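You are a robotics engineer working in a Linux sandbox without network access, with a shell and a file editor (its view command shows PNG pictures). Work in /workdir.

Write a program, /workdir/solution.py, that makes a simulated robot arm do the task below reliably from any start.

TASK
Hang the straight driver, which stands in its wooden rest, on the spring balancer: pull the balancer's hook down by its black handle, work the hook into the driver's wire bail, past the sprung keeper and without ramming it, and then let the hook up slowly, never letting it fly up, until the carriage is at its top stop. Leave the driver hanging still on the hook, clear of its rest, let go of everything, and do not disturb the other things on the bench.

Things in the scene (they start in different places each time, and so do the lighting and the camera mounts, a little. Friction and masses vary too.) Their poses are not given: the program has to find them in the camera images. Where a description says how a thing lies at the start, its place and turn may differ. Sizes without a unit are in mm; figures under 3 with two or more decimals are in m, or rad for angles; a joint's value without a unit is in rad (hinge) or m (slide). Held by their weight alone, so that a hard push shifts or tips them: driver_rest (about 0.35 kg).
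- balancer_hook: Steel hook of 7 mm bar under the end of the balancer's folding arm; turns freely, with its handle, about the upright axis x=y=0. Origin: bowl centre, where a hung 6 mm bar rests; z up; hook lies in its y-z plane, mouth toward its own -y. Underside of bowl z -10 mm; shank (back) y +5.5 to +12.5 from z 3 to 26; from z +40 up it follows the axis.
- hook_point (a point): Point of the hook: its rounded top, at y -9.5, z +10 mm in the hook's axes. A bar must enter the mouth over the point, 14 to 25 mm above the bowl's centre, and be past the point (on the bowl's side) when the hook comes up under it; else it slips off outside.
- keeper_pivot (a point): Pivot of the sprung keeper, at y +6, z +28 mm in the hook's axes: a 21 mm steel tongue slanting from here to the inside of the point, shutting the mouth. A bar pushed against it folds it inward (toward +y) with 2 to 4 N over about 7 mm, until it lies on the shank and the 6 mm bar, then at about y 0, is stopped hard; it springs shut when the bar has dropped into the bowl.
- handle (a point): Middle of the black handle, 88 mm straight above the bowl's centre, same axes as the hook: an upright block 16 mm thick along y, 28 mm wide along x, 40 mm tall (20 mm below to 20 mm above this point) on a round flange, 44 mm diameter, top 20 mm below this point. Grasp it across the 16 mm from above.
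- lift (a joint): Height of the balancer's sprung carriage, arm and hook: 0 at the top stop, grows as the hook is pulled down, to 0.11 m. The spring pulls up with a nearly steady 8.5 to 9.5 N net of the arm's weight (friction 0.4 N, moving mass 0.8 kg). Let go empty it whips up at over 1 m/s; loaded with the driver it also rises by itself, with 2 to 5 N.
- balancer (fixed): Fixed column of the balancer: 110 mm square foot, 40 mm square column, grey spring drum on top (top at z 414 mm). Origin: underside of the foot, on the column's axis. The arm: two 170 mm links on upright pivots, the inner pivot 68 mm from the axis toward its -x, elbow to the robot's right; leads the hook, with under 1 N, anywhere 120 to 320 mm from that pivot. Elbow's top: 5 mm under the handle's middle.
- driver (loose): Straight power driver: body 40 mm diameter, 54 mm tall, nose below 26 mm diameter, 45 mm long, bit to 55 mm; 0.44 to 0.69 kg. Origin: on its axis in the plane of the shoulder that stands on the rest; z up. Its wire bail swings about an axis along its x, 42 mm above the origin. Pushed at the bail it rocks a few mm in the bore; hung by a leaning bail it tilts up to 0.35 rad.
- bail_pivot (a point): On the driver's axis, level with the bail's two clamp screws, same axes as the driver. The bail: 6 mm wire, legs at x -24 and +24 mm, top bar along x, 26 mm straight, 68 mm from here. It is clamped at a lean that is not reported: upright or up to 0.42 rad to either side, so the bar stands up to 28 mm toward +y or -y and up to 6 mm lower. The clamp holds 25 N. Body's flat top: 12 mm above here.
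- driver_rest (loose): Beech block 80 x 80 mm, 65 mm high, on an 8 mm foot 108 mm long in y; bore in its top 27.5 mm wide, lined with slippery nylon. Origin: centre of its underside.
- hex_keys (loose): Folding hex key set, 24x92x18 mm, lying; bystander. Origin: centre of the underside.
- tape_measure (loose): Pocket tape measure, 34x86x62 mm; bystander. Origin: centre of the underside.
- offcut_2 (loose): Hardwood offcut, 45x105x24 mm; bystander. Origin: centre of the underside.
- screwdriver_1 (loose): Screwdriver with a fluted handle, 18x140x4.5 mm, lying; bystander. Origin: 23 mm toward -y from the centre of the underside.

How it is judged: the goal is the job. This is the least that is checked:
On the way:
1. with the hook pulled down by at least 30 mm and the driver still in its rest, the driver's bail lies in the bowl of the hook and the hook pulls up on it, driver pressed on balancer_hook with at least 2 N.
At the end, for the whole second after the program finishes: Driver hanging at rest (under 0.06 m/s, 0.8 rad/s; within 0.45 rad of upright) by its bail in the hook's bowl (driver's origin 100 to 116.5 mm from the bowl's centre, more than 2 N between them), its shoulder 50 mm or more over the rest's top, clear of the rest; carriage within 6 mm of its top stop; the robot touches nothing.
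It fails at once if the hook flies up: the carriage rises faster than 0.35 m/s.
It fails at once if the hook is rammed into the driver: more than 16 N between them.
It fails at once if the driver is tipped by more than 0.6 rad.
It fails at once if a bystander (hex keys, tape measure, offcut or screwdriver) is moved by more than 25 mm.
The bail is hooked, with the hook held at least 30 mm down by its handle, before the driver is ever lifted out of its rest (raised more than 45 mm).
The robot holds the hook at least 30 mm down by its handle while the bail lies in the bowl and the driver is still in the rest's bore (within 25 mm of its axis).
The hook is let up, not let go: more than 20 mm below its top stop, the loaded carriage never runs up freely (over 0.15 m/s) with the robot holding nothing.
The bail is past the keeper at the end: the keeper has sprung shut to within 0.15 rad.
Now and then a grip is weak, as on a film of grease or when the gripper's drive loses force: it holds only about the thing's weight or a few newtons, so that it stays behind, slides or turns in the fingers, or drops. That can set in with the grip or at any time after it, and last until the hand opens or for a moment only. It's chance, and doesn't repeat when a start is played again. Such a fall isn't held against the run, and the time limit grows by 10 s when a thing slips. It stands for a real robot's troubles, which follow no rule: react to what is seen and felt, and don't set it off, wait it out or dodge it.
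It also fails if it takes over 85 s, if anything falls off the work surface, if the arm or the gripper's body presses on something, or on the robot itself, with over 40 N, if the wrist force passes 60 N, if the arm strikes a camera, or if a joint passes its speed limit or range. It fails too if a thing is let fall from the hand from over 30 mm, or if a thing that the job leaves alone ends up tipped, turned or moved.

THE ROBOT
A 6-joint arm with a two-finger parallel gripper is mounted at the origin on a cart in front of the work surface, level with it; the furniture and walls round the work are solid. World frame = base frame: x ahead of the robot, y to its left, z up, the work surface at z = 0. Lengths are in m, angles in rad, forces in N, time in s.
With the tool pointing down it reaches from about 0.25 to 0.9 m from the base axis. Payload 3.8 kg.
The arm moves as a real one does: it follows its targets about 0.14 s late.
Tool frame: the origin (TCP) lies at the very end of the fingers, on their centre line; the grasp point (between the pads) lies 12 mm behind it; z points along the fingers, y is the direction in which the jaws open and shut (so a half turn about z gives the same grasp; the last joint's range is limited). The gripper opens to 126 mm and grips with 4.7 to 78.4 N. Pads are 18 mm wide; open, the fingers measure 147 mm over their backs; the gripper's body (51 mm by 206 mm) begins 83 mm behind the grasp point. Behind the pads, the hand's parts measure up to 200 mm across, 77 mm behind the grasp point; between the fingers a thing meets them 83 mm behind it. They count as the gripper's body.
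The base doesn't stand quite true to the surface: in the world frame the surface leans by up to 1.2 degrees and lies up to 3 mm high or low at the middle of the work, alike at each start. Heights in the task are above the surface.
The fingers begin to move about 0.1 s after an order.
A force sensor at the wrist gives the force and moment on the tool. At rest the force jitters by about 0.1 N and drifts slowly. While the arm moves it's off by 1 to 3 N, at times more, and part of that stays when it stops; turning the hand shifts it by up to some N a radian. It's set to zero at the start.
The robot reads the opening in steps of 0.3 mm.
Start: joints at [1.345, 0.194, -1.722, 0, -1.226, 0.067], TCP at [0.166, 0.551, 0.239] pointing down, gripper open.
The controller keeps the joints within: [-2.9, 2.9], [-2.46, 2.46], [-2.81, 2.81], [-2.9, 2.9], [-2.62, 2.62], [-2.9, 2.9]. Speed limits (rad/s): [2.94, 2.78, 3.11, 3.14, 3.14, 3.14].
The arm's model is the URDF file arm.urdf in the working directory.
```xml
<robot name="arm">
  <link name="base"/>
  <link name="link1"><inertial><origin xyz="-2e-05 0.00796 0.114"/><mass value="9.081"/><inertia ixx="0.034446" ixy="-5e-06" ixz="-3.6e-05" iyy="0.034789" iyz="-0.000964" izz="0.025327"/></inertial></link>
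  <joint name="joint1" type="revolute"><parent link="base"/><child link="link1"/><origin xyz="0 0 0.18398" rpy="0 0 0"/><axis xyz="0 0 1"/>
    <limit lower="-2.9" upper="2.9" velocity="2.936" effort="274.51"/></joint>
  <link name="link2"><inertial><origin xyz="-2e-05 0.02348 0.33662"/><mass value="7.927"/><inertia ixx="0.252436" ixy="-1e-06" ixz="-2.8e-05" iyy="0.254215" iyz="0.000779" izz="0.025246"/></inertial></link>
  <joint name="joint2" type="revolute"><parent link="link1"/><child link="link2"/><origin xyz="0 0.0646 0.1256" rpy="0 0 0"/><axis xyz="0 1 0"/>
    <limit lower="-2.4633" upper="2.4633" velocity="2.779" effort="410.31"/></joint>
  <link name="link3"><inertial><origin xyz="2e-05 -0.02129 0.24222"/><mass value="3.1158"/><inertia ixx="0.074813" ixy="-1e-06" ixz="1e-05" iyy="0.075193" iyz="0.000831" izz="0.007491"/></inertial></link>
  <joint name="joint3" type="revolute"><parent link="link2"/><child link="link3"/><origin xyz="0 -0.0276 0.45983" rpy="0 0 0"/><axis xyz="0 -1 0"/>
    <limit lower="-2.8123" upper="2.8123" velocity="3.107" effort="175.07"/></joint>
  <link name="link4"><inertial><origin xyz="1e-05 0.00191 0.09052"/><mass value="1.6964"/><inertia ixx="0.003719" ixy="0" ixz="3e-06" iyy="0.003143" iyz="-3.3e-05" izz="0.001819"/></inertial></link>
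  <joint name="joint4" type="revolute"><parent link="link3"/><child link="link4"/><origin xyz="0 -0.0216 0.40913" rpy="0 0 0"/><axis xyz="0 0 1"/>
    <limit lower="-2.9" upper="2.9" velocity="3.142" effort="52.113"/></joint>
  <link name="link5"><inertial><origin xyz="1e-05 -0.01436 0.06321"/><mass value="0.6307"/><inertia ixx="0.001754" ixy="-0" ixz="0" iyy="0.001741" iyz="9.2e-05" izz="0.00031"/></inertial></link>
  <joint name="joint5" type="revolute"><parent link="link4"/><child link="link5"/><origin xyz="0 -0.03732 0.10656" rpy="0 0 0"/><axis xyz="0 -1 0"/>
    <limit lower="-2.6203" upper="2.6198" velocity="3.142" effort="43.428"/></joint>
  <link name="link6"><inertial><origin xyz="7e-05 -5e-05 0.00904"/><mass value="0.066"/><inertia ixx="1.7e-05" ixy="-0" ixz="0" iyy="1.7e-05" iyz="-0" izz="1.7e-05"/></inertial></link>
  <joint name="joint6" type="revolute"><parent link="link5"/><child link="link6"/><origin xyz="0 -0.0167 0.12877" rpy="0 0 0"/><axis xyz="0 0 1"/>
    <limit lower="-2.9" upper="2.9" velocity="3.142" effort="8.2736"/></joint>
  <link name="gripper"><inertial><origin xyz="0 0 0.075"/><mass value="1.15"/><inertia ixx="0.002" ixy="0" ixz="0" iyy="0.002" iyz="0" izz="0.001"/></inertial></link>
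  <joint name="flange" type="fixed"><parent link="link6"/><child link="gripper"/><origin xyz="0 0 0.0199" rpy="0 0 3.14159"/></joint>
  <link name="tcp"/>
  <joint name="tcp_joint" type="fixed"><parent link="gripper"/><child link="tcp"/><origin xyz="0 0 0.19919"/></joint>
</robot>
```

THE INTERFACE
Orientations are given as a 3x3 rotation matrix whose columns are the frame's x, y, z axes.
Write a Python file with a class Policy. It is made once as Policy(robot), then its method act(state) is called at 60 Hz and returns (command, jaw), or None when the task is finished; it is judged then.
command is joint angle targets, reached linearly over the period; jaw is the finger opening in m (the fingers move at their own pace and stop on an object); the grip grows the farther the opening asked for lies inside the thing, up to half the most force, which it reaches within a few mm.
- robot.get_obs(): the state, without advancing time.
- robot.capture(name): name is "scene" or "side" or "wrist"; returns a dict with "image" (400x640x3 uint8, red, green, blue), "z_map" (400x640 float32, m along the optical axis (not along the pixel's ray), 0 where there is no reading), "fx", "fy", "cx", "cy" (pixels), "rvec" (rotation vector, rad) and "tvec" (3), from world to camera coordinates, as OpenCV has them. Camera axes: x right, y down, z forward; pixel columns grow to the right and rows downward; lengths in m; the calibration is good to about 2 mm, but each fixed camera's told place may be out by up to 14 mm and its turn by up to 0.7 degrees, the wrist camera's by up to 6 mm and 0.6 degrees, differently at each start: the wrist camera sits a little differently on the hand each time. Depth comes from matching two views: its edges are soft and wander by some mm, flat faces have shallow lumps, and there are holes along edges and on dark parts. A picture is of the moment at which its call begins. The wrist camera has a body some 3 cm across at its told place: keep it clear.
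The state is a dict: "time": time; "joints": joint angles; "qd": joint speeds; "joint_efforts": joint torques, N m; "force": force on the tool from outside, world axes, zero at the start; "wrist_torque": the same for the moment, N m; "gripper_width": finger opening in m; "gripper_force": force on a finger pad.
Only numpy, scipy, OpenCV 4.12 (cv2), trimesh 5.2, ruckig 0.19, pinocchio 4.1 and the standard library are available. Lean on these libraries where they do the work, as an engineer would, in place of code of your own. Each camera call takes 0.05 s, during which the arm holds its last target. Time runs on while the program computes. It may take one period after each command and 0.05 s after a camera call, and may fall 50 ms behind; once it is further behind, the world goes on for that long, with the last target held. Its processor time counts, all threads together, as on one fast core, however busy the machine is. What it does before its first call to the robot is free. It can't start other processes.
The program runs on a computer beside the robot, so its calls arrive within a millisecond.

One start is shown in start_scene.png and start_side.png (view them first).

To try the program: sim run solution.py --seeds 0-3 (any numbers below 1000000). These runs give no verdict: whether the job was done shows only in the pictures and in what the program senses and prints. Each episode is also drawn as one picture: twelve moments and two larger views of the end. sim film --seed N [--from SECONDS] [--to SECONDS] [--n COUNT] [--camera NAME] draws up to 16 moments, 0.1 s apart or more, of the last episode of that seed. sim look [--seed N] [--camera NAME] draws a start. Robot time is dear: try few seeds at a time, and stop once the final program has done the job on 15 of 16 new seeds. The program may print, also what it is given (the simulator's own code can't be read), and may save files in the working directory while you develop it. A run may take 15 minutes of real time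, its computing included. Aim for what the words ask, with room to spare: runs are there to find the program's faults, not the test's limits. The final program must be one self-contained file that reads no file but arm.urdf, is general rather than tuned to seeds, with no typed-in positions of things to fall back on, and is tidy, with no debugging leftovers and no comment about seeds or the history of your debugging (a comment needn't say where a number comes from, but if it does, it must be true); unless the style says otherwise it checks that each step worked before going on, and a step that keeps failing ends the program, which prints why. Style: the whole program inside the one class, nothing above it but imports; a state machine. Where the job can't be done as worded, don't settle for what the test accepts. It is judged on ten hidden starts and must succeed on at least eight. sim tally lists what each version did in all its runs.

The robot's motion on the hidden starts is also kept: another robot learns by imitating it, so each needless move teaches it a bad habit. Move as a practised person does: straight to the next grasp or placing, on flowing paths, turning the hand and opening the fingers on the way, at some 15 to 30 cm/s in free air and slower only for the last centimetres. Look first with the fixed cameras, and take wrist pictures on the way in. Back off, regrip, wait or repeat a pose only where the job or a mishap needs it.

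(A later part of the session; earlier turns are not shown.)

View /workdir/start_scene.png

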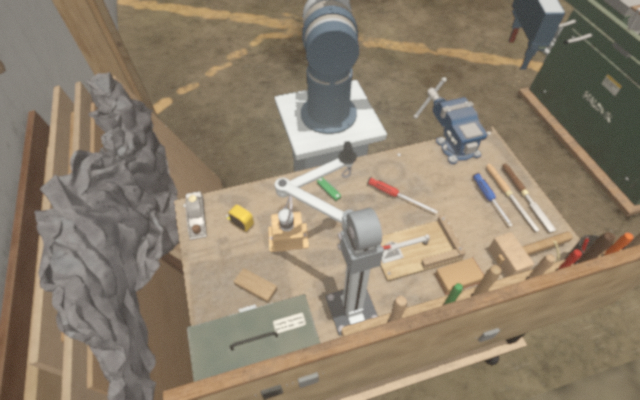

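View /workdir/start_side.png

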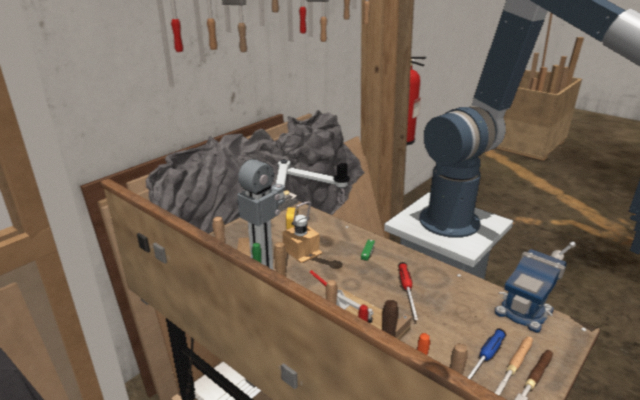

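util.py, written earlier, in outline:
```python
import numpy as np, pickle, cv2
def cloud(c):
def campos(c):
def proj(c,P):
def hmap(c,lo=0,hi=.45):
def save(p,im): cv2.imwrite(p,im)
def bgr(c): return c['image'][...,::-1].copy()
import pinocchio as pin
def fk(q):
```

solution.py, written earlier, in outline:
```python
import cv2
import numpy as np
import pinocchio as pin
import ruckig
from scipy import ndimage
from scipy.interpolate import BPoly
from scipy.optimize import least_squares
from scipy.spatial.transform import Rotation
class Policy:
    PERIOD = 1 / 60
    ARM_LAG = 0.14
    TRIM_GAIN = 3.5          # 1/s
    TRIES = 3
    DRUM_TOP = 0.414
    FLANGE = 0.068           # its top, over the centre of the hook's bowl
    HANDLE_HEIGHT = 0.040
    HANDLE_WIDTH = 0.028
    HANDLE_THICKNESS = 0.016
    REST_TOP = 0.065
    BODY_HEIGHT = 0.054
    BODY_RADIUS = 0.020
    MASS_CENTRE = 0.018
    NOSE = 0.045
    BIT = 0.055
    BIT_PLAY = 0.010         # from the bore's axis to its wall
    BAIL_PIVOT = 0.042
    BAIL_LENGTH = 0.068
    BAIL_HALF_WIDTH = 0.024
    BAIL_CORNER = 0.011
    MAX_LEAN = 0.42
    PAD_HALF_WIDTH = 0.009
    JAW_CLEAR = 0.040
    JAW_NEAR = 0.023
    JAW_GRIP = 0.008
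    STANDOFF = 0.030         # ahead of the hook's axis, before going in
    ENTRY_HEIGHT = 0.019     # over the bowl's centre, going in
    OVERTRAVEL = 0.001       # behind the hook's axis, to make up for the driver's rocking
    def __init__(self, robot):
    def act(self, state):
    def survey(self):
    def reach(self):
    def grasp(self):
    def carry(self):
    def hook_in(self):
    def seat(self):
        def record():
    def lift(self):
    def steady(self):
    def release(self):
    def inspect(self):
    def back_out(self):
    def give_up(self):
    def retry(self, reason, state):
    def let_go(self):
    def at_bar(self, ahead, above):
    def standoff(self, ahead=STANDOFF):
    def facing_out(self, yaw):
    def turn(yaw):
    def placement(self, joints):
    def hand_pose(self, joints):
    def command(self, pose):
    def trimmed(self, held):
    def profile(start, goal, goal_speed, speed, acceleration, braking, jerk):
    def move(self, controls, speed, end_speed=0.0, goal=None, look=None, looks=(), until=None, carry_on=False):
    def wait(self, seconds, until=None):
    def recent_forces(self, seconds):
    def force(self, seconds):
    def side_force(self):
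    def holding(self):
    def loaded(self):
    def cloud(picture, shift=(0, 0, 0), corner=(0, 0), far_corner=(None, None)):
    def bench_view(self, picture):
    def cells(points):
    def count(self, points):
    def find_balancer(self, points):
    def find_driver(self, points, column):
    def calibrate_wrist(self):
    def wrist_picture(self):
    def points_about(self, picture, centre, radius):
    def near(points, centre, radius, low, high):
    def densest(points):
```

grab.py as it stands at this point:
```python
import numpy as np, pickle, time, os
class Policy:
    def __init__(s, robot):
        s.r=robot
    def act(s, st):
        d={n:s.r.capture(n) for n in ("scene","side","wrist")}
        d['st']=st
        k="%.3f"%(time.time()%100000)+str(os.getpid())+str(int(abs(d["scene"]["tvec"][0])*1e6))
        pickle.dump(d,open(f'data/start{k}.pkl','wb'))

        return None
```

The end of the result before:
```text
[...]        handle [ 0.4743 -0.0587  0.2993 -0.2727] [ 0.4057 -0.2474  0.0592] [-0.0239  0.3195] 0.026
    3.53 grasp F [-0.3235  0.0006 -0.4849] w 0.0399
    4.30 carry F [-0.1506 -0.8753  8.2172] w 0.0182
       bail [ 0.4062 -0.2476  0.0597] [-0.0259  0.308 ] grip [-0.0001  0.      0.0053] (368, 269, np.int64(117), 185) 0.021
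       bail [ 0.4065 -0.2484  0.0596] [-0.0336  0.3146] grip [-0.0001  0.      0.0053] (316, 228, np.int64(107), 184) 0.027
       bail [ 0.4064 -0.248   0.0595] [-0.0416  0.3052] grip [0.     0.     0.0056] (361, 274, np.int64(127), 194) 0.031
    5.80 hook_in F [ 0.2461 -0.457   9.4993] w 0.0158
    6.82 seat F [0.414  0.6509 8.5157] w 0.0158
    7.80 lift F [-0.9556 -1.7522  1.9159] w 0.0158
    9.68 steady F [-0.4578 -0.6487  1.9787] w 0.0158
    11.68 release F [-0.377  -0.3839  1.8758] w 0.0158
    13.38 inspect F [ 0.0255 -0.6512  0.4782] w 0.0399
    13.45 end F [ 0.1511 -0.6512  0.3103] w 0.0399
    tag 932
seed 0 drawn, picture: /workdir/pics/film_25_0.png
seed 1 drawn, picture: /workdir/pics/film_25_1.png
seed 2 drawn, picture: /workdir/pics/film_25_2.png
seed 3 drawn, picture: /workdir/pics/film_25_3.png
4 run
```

```bash
cd /workdir; sim film --seed 0 --from 5.4 --to 10.2 --n 9 --camera scene; python plot.py 3020 1262 932
```

View /workdir/pics/film_25_0.png

View /workdir/pics/a.png

```text
picture: /workdir/pics/part_1_0.png
```

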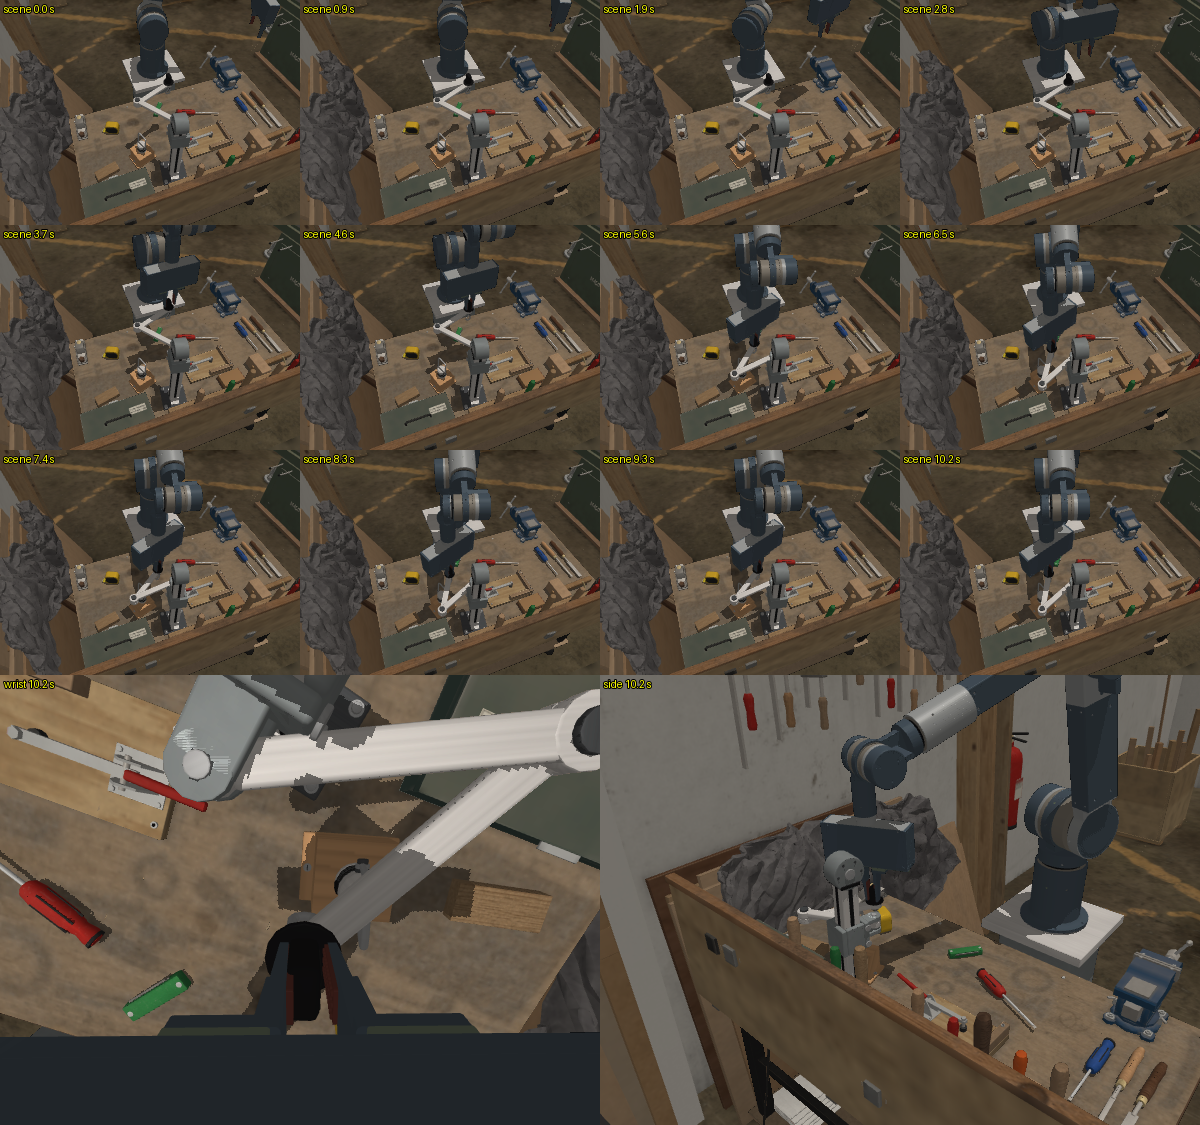

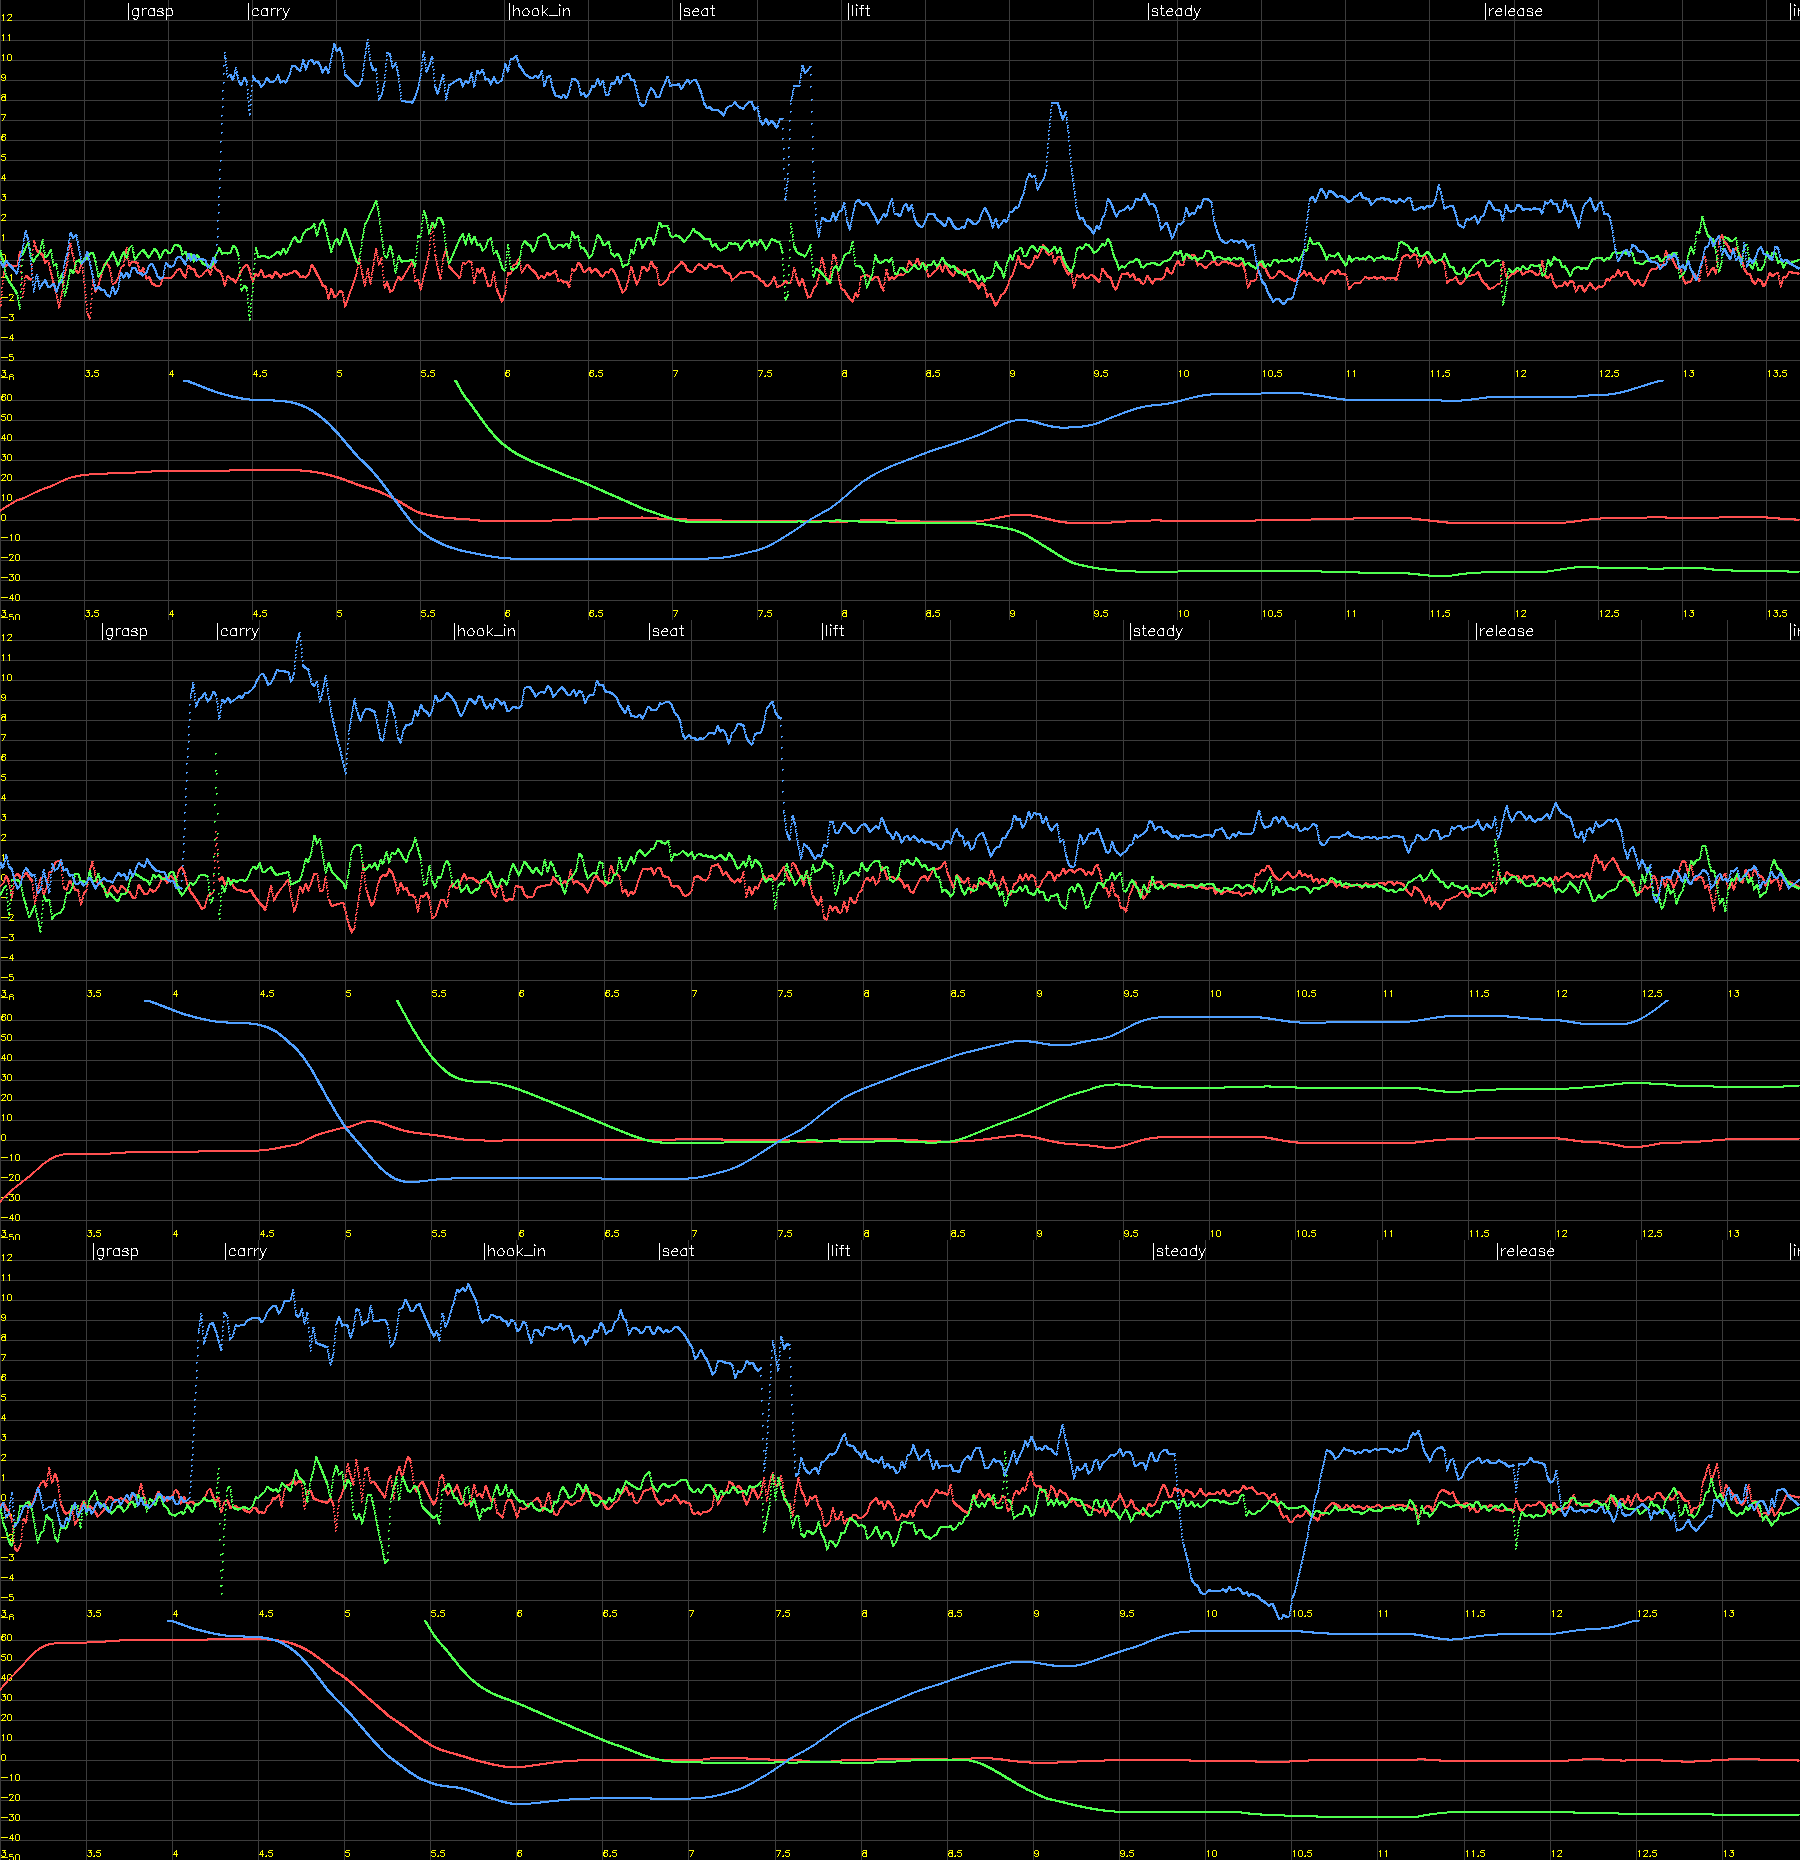

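```bash
cd /workdir; cat solution.py devtail.py > dev.py; cat >> dev.py <<'E'
    def back_out(s):
        s.pose=s.hand_pose(s.obs['joints'])+[-.002,.002,0,0]; s.command(s.pose); s.trim*=0
        yield from s.wait(.5)
        s.wrist_picture(); s.robot.capture('scene'); s.robot.capture('side')
        return None
E
sim run dev.py --seeds 0 | tail -6; python - <<'E'
from util import *
from solution import Policy
log,pics,v=pickle.load(open('data/run_1013.pkl','rb'))
for l in log[-62:-25:2]: print(round(l['st']['time'],2),l['pose'],l['F'],l['st']['wrist_torque'])
im=None
for c in pics[-2:]+pics[-3:-2]:
    P=Policy.cloud(c,v['camera_shift'] if c['name']=='wrist' else (0,0,0))@v['level'];P=P[(P[:,2]>.03)&(P[:,2]<.45)];P=P[np.argsort(P[:,2])]
    col=cv2.applyColorMap((np.clip(P[:,2]/.45,0,1)*255).astype(np.uint8)[:,None],cv2.COLORMAP_TURBO)[:,0]
    im=scat(-P[:,1],P[:,0],(.05,.4),(.45,.8),(1050,1050),col,im,.02)
save('pics/a.png',np.hstack([im,cv2.resize(bgr(pics[-2])[130:330,220:420],(1050,1050),interpolation=cv2.INTER_CUBIC)]))
E
```

View /workdir/pics/a.png

```text
    Trying again: the balancer's arm does not follow
    5.88 back_out F [-22.5198  13.3255   9.4103] w 0.0158
    6.38 end F [-5.656   2.4148  8.7354] w 0.0158
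    tag 1013
seed 0 drawn, picture: /workdir/pics/film_26_0.png
1 run
5.27 [ 0.4914 -0.1395  0.2476  0.2306] [ 0.3157 -0.7923  9.4966] [-0.1482  0.232   0.002 ]
5.3 [ 0.4957 -0.1438  0.245   0.2417] [0.2579 0.1699 8.8394] [-0.1387  0.2225  0.0031]
5.33 [ 0.4997 -0.148   0.2425  0.2526] [-0.5215  0.9714  8.5027] [-0.1291  0.2375  0.0179]
5.42 [ 0.5093 -0.1582  0.2369  0.2751] [-0.4406  0.9177  7.1282] [-0.3053  0.1121  0.0104]
5.45 [ 0.5125 -0.1617  0.2352  0.2837] [-1.9304  1.8603  9.853 ] [-0.0608  0.2831  0.0104]
5.48 [ 0.5159 -0.1655  0.2336  0.2934] [-2.5346  1.1615  9.3425] [-0.0263  0.3511  0.0083]
5.52 [ 0.5198 -0.1697  0.2321  0.3018] [-3.0008  0.9584 11.0198] [-0.0339  0.3629  0.0242]
5.55 [ 0.524  -0.1742  0.2307  0.3083] [-1.723   2.4213 10.8074] [-0.0353  0.3607  0.0351]
5.58 [ 0.5283 -0.1788  0.2295  0.3129] [-2.0168  1.4405 10.1531] [-0.0933  0.3318  0.0286]
5.62 [ 0.5323 -0.1831  0.2283  0.3167] [-1.6837  1.951   9.5015] [-0.1154  0.3361  0.0293]
5.7 [ 0.5407 -0.1928  0.226   0.3251] [-0.0807 -0.6167  9.8981] [-0.2908  0.2089  0.0228]
5.73 [ 0.5431 -0.1958  0.2253  0.3286] [ 0.3061  0.3509 10.7552] [-0.1844  0.2979  0.0218]
5.77 [ 0.5453 -0.1987  0.2246  0.3326] [-0.0673  0.5389  9.4448] [-0.1112  0.2922  0.0216]
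5.8 [ 0.5476 -0.2018  0.2241  0.336 ] [-0.0576  0.7152  9.5782] [-0.1369  0.2889  0.0271]
5.83 [ 0.5498 -0.2048  0.2237  0.3386] [0.4207 0.2835 9.0897] [0.2174 0.6689 0.016 ]
5.87 [ 0.5496 -0.2068  0.2227  0.3406] [-25.7258  14.6959   7.9371] [2.9353 5.6041 0.0177]
5.9 [ 0.5488 -0.2085  0.2218  0.3422] [-29.3496  15.5498  11.3126] [2.9173 5.9896 0.0121]
5.93 [ 0.5482 -0.2099  0.2204  0.3427] [-31.2983  16.9671   9.4472] [2.9111 6.4546 0.0143]
5.97 [ 0.5476 -0.2103  0.2194  0.3418] [-25.9072  13.1014   6.9723] [ 2.0755  5.1306 -0.0089]
```

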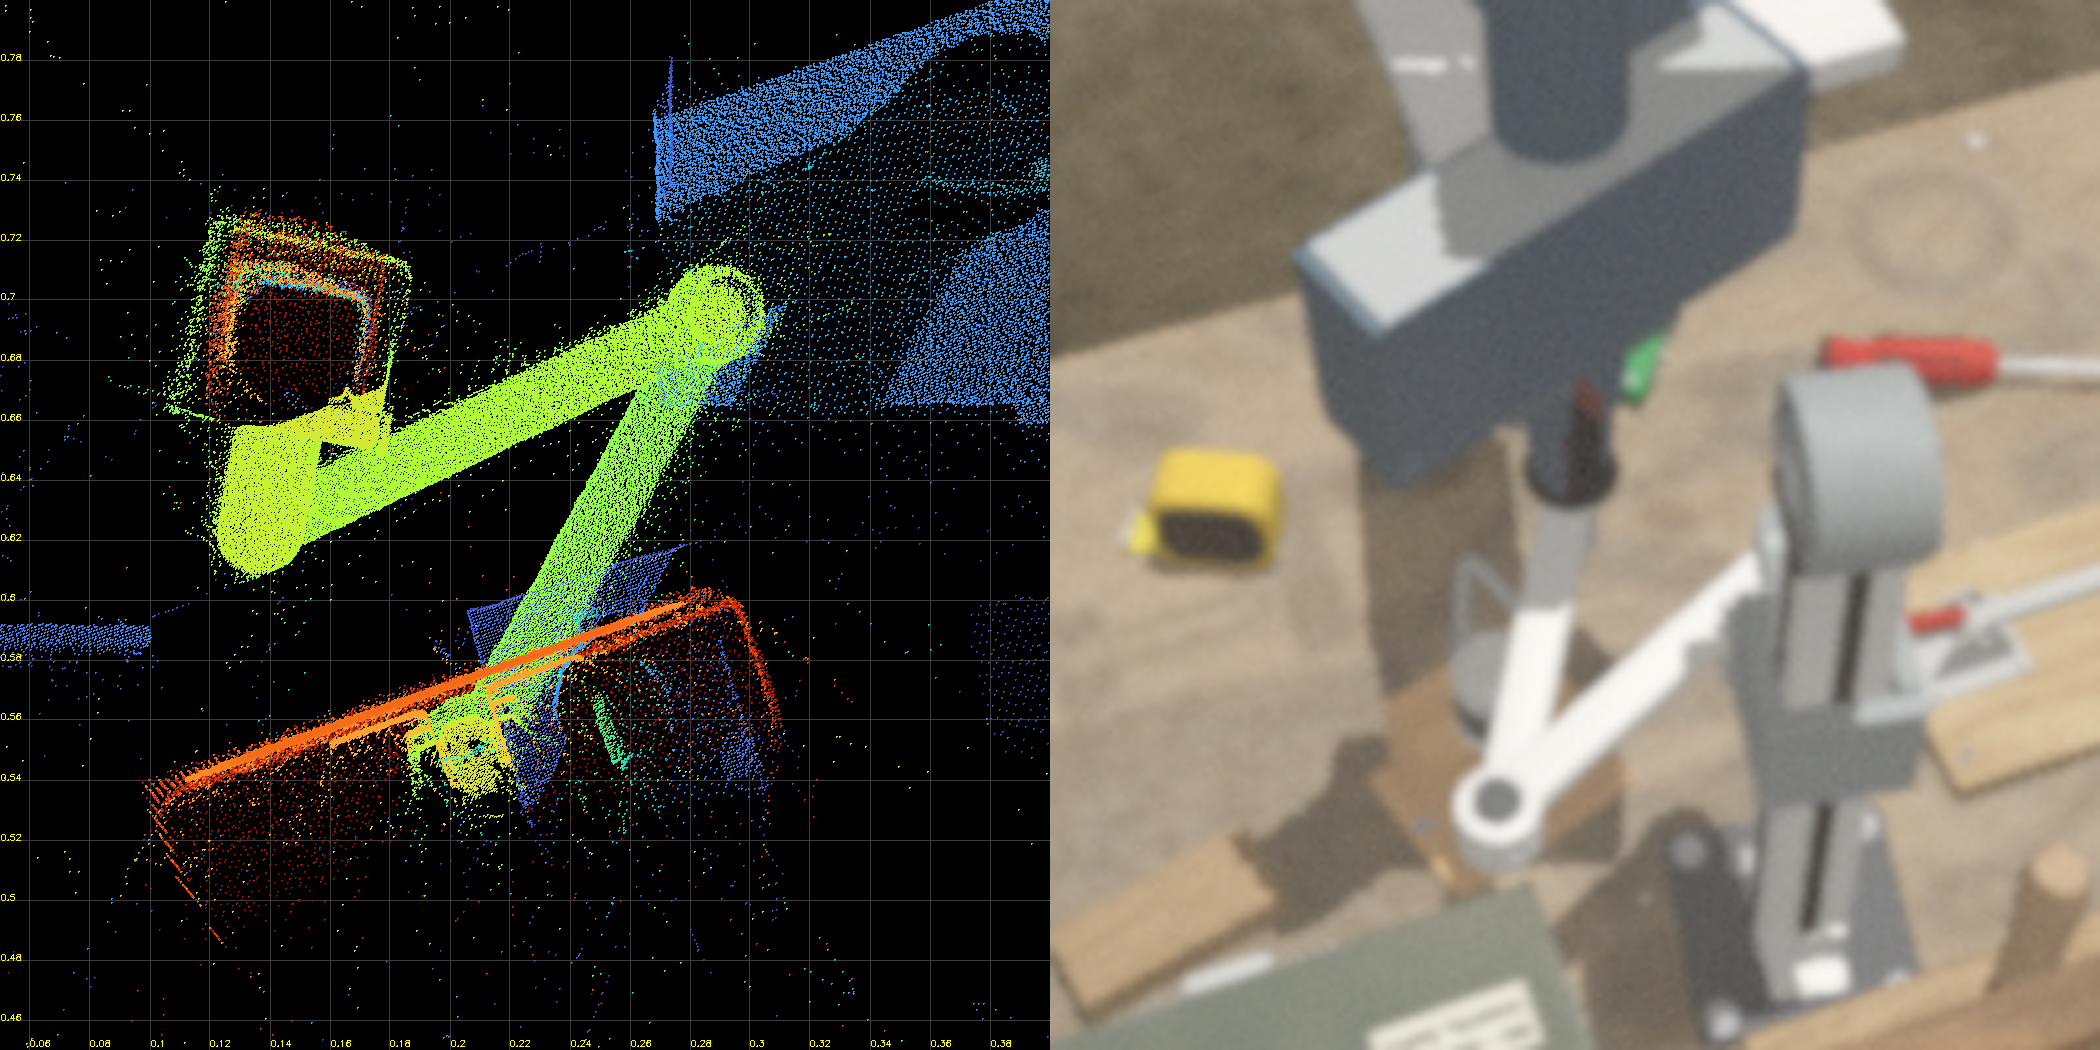

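```bash
cd /workdir; time sim look --seed 100 --camera scene; for s in $(seq 101 159); do sim look --seed $s --camera scene; done > looks.txt; tail -2 looks.txt; python - <<'E'
import cv2,numpy as np,glob,re
fs=[l.split()[-1] for l in open('looks.txt')]
t=[]
for i,f in enumerate(fs):
    im=cv2.imread(f); im=im[120:340,210:420].copy(); cv2.putText(im,str(101+i),(2,14),0,.5,(0,255,255),1); t.append(im)
t.append(t[0]*0)
cv2.imwrite('pics/a.png',np.vstack([np.hstack(t[i:i+10]) for i in range(0,60,10)]))
E
```

View /workdir/pics/a.png

```text
picture: /workdir/pics/look_1.png
picture: /workdir/pics/look_59.png
picture: /workdir/pics/look_60.png

real	0m3.148s
user	0m0.030s
sys	0m0.004s
```

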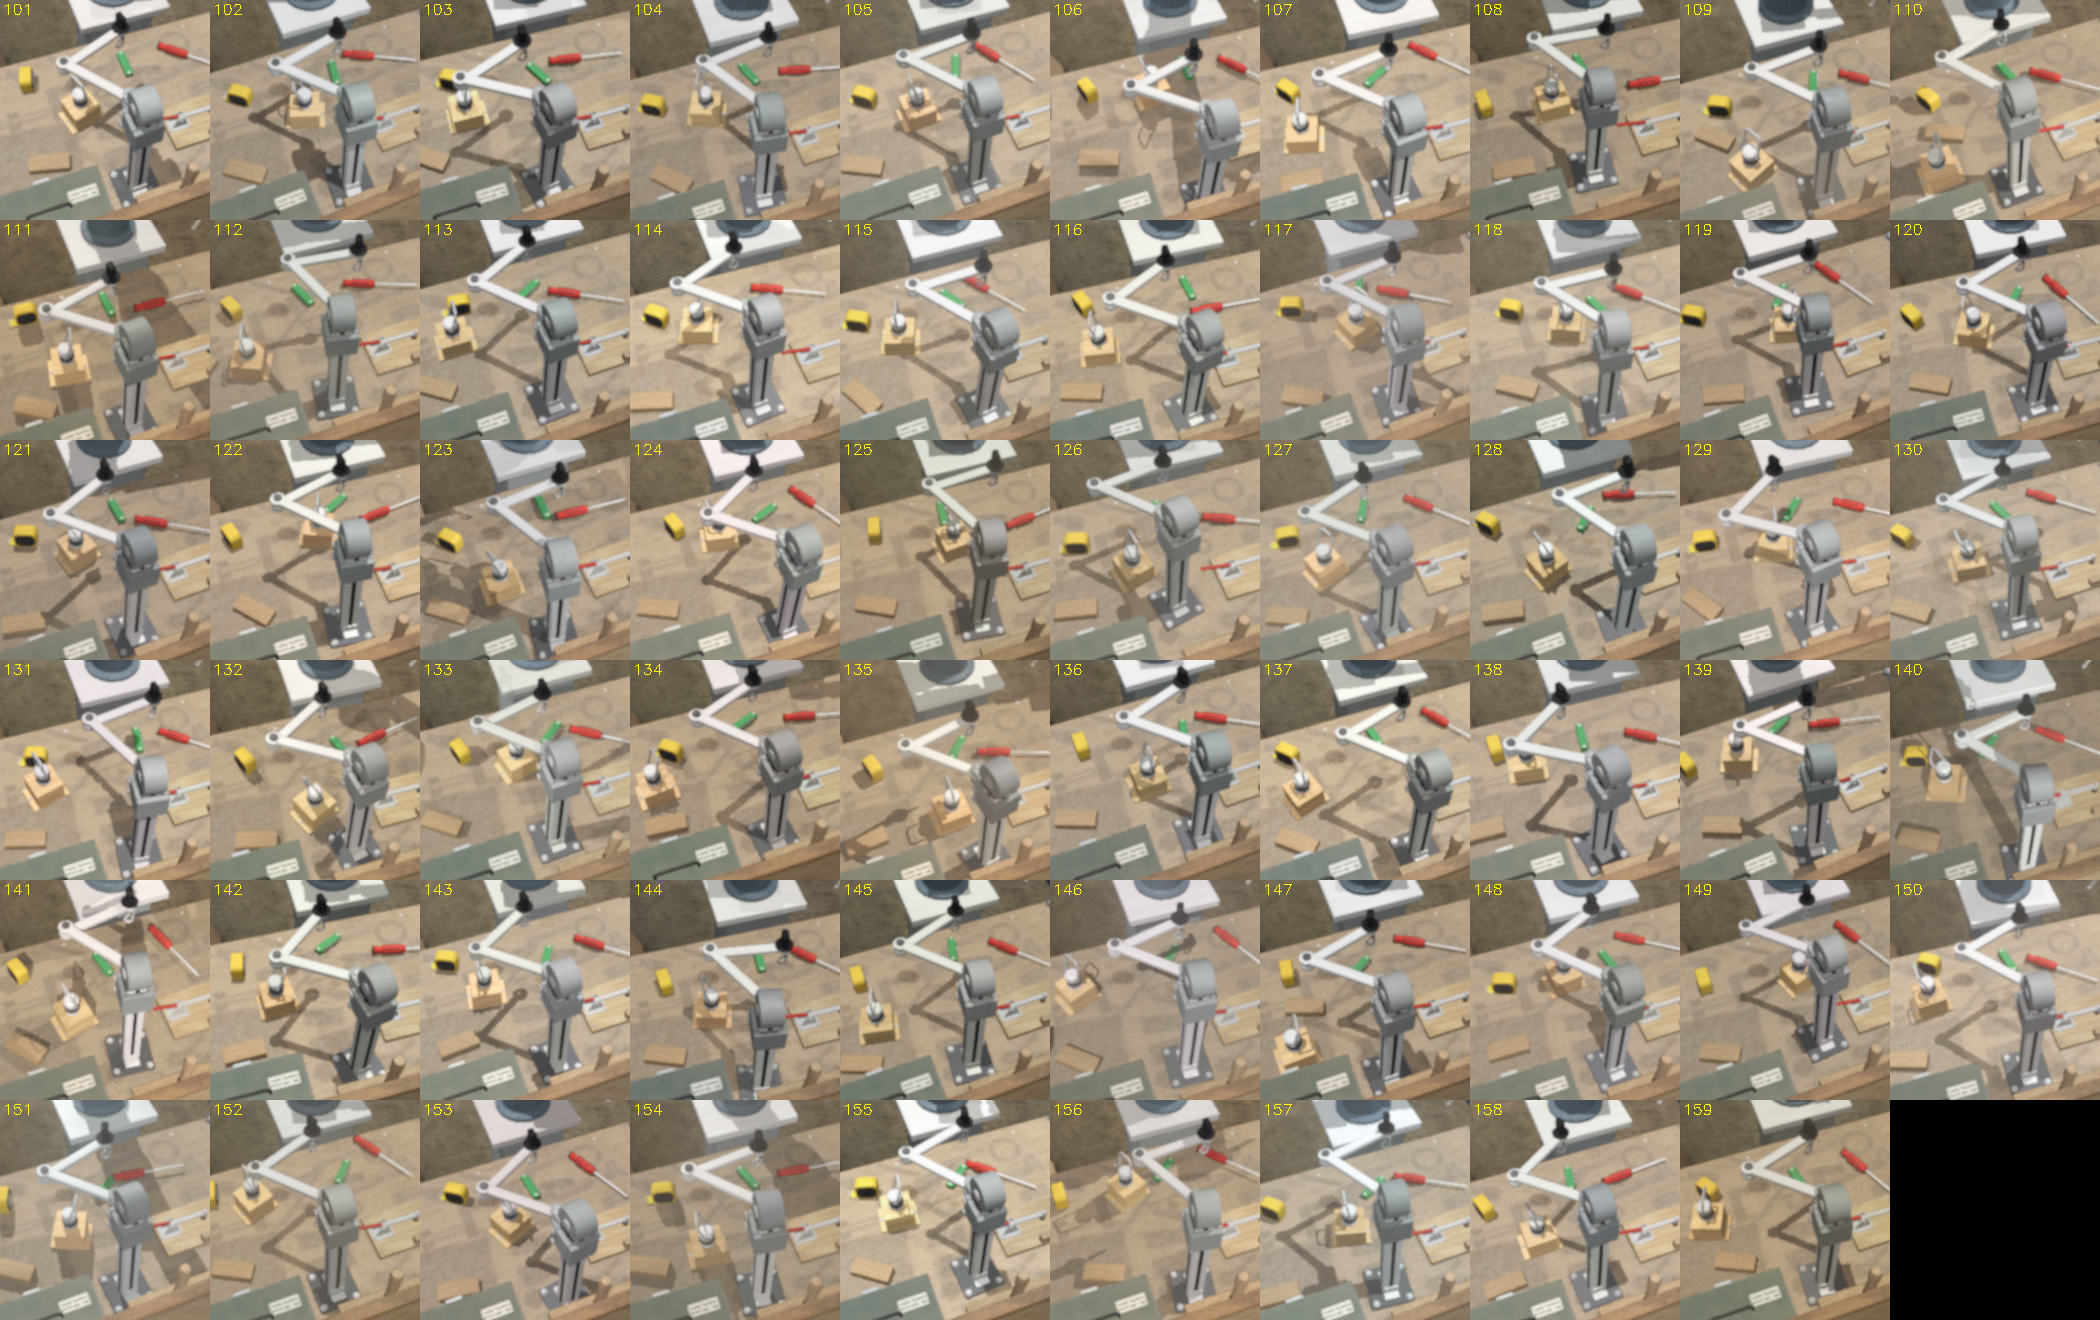

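```bash
cd /workdir; cat solution.py devtail.py > dev.py; cat >> dev.py <<'E'
    def carry(s):
        piv=np.array([.623,-.137]); u=s.pose[:2]-piv; u/=np.linalg.norm(u)
        yield from s.move([np.r_[piv+u*.30,s.pose[2]-.005,s.pose[3]]],.1,.01)
        r=yield from s.move([np.r_[piv+u*.345,s.pose[2:]]],.015,until=lambda:s.side_force()>6)
        print('stopped',r,np.linalg.norm(s.hand_pose(s.obs['joints'])[:2]-piv),s.force(.05))
        s.wrist_picture(); s.robot.capture('scene')
        yield from s.move([np.r_[piv+u*.31,s.pose[2:]]],.05)
        return None
E
sim run dev.py --seeds 0 | tail -6; python - <<'E'
from util import *
log,pics,v=pickle.load(open('data/run_1013.pkl','rb'))
save('pics/a.png',np.hstack([bgr(pics[-2]),bgr(pics[-1])]))
E
sed -i 's/k="%.3f".*/k="_%d"%int(abs(d["scene"]["tvec"][0])*1e6); print(k)/' grab.py; sim run grab.py --seeds 109,110,147,132,135,123,126,154,141,111,106,138,124,119 | grep -v -e peaks -e printed | paste - - | tee susp.txt
```

View /workdir/pics/a.png

```text
    4.27 carry F [ 1.4197 -2.8742  9.026 ] w 0.0182
    stopped True 0.32951372446561467 [ 9.6304 -3.2285  8.0018]
    8.55 end F [-2.5951  0.8053  7.8056] w 0.0158
    tag 1013
seed 0 drawn, picture: /workdir/pics/film_27_0.png
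1 run
seed 109: ran (1.45 s)	    _32460
seed 110: ran (1.45 s)	    _32629
seed 147: ran (1.45 s)	    _5328
seed 132: ran (1.45 s)	    _22657
seed 135: ran (1.45 s)	    _17585
seed 123: ran (1.45 s)	    _14029
seed 126: ran (1.45 s)	    _4679
seed 154: ran (1.45 s)	    _144
seed 141: ran (1.45 s)	    _4933
seed 111: ran (1.45 s)	    _5370
seed 106: ran (1.45 s)	    _45413
seed 138: ran (1.45 s)	    _11130
seed 124: ran (1.45 s)	    _3029
seed 119: ran (1.45 s)	    _24514
14 run
```

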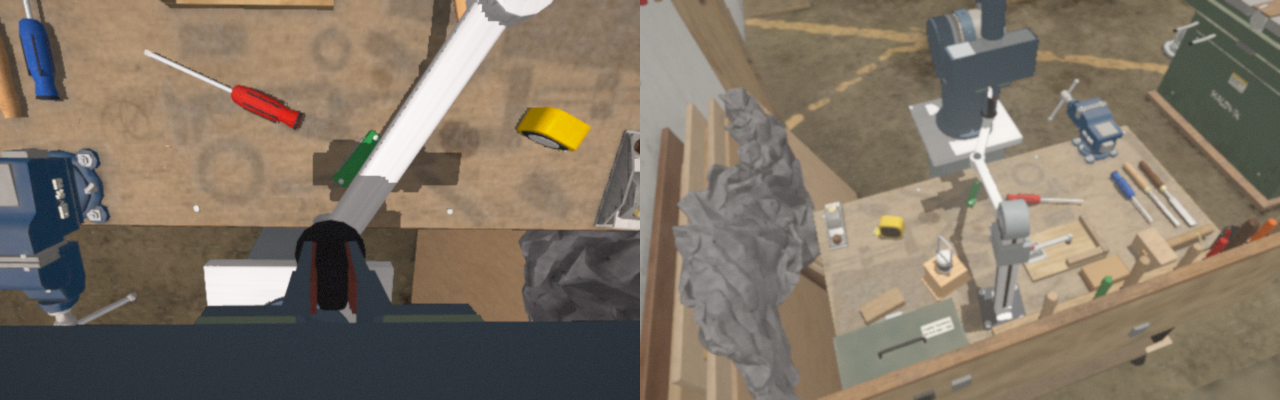

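```bash
cd /workdir; cat > reach.py <<'E'
from util import *
from solution import *
import glob
names={l.split()[-1]:l.split()[1] for l in open('susp.txt') if l.startswith('seed')}
p=Policy(None)
for f in [f'data/start{k}.pkl' for k in range(16)]+['data/start%s.pkl'%k for k in names]:
    d=pickle.load(open(f,'rb')); res=[]
    for n in('side','scene'):
        P,pl=p.bench_view(d[n]); b=p.find_balancer(P); dr=b and p.find_driver(P,b[0]); res.append(dr)
    col,h=b
    car=P[(np.linalg.norm(P[:,:2]-col,axis=1)<.06)&(P[:,2]>.345)&(P[:,2]<.39)]
    car=P[(np.linalg.norm(P[:,:2]-col,axis=1)<.06)&(P[:,2]>.40)]
    A=P[(np.linalg.norm(P[:,:2]-col,axis=1)>.1)&(np.linalg.norm(P[:,:2]-col,axis=1)<.3)&(np.linalg.norm(P[:,:2]-h[:2],axis=1)>.05)&(P[:,0]<col[0])&(P[:,2]>.303)&(P[:,2]<.33)]
    m=A[:,:2].mean(0);u=np.linalg.svd(A[:,:2]-m,full_matrices=False)[2][0];u*=np.sign(u@(m-col))
    s=(A[:,:2]-m)@u; el=m+u*(np.percentile(s,99)-.015); piv=el-u*.17
    # yaw from the carriage's faces
    C=P[(np.linalg.norm(P[:,:2]-col,axis=1)<.06)&(P[:,2]>.28)&(P[:,2]<.335)][:,:2]
    an=np.linspace(-.4,.4,81); sc=[sum((np.histogram(C@w,np.arange(-1,1,.002))[0]**2).sum() for w in([np.cos(a),np.sin(a)],[-np.sin(a),np.cos(a)])) for a in an]; psi=an[np.argmax(sc)]
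    E=piv+.17*np.array([np.cos(psi+np.pi+2.2),np.sin(psi+np.pi+2.2)])
    dr=res[1] if res[1] is not None else res[0]
    print(names.get(f[10:-4],f[10:-4]),'col',col,'piv',piv,'psi %.2f %.2f'%(psi,np.arctan2(*(col-piv)[::-1])),res,'' if dr is None else 'd %.3f margin %.3f'%(np.linalg.norm(dr-piv),np.linalg.norm(dr-E)-.17))
E
python reach.py | sed 's/array//g'
```

```text
0 col [ 0.7087 -0.1357] piv [ 0.6372 -0.1329] psi 0.00 -0.04 [([ 0.4075, -0.2425]), ([ 0.4075, -0.2525])] d 0.259 margin 0.160
1 col [ 0.6963 -0.1764] piv [ 0.6302 -0.1599] psi -0.18 -0.24 [([ 0.4775, -0.1925]), ([ 0.4575, -0.1875])] d 0.175 margin 0.107
2 col [ 0.6977 -0.171 ] piv [ 0.6276 -0.1746] psi 0.17 0.05 [None, ([ 0.4625, -0.3575])] d 0.246 margin 0.124
3 col [ 0.693  -0.1565] piv [ 0.6256 -0.1365] psi -0.18 -0.29 [None, ([ 0.5675, -0.2525])] d 0.130 margin -0.033
4 col [ 0.7339 -0.098 ] piv [ 0.6657 -0.0818] psi -0.15 -0.23 [([ 0.4375, -0.2825]), ([ 0.4325, -0.2875])] d 0.311 margin 0.146
5 col [ 0.7081 -0.1511] piv [ 0.6401 -0.1434] psi -0.08 -0.11 [([ 0.4275, -0.2425]), ([ 0.4275, -0.2525])] d 0.239 margin 0.133
6 col [ 0.7238 -0.1789] piv [ 0.6524 -0.1796] psi 0.12 0.01 [([ 0.5125, -0.3075]), ([ 0.5025, -0.3075])] d 0.197 margin 0.096
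7 col [ 0.7266 -0.18  ] piv [ 0.6557 -0.1696] psi -0.03 -0.15 [([ 0.4625, -0.2175]), ([ 0.4675, -0.2425])] d 0.202 margin 0.122
8 col [ 0.6564 -0.1662] piv [ 0.5862 -0.1664] psi 0.11 0.00 [None, ([ 0.4325, -0.3625])] d 0.249 margin 0.107
9 col [ 0.7049 -0.1822] piv [ 0.6354 -0.168 ] psi -0.12 -0.20 [([ 0.5025, -0.2225]), ([ 0.4925, -0.2175])] d 0.151 margin 0.077
10 col [ 0.7217 -0.1588] piv [ 0.653  -0.1458] psi -0.13 -0.19 [([ 0.5375, -0.1725]), ([ 0.5425, -0.1725])] d 0.114 margin 0.058
11 col [ 0.6778 -0.1432] piv [ 0.6082 -0.1307] psi -0.11 -0.18 [([ 0.4075, -0.2925]), ([ 0.4075, -0.2925])] d 0.258 margin 0.115
12 col [ 0.6737 -0.1826] piv [ 0.604  -0.1658] psi -0.23 -0.24 [([ 0.3475, -0.2825]), ([ 0.3225, -0.2875])] d 0.307 margin 0.179
13 col [ 0.7228 -0.1452] piv [ 0.6557 -0.1322] psi -0.08 -0.19 [([ 0.3825, -0.3075]), ([ 0.3925, -0.3125])] d 0.319 margin 0.184
14 col [ 0.6906 -0.1402] piv [ 0.6215 -0.1443] psi 0.17 0.06 [([ 0.4625, -0.2225]), ([ 0.4525, -0.2075])] d 0.180 margin 0.126
15 col [ 0.7082 -0.1673] piv [ 0.643  -0.1467] psi -0.14 -0.31 [([ 0.4425, -0.2375]), ([ 0.4475, -0.2525])] d 0.222 margin 0.109
109: col [ 0.7073 -0.1448] piv [ 0.6392 -0.1339] psi -0.07 -0.16 [None, ([ 0.5875, -0.2875])] d 0.162 margin -0.028
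110: col [ 0.6732 -0.1893] piv [ 0.6052 -0.183 ] psi -0.01 -0.09 [([ 0.5825, -0.3625]), ([ 0.5775, -0.3625])] d 0.182 margin -0.037
147: col [ 0.7157 -0.2038] piv [ 0.6467 -0.1974] psi 0.00 -0.09 [([ 0.6025, -0.3775]), ([ 0.5925, -0.4075])] d 0.217 margin 0.000
132: col [ 0.689 -0.143] piv [ 0.6186 -0.1451] psi 0.16 0.03 [([ 0.5575, -0.1875]), ([ 0.5675, -0.2125])] d 0.085 margin 0.010
135: col [ 0.7251 -0.1385] piv [ 0.6561 -0.1456] psi 0.23 0.10 [([ 0.5725, -0.1725]), ([ 0.5825, -0.1825])] d 0.082 margin 0.045
123: col [ 0.7179 -0.189 ] piv [ 0.6479 -0.1768] psi -0.13 -0.17 [([ 0.5425, -0.2675]), ([ 0.5325, -0.2675])] d 0.147 margin 0.035
126: col [ 0.6346 -0.1679] piv [ 0.5653 -0.1753] psi 0.22 0.11 [([ 0.5075, -0.2575]), ([ 0.5125, -0.2425])] d 0.085 margin 0.016
154: col [ 0.7029 -0.1862] piv [ 0.63   -0.1702] psi -0.15 -0.22 [([ 0.5425, -0.2725]), ([ 0.5525, -0.2775])] d 0.132 margin -0.008
141: col [ 0.6652 -0.1804] piv [ 0.5966 -0.1679] psi -0.16 -0.18 [None, ([ 0.5225, -0.2875])] d 0.141 margin -0.016
111: col [ 0.7017 -0.1865] piv [ 0.629  -0.1838] psi 0.08 -0.04 [([ 0.5175, -0.2975]), ([ 0.5075, -0.2925])] d 0.163 margin 0.063
106: col [ 0.7435 -0.1566] piv [ 0.6762 -0.1496] psi -0.01 -0.10 [([ 0.3875, -0.1825]), ([ 0.3825, -0.1925])] d 0.297 margin 0.234
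138: col [ 0.6911 -0.1913] piv [ 0.6211 -0.196 ] psi 0.17 0.07 [([ 0.4125, -0.3025]), None] d 0.234 margin 0.161
124: col [ 0.7198 -0.1284] piv [ 0.6491 -0.1271] psi 0.09 -0.02 [([ 0.3875, -0.2075]), None] d 0.274 margin 0.207
119: col [ 0.6589 -0.176 ] piv [ 0.5874 -0.1597] psi -0.15 -0.22 [([ 0.4575, -0.1275]), ([ 0.4575, -0.1525])] d 0.130 margin 0.091
```

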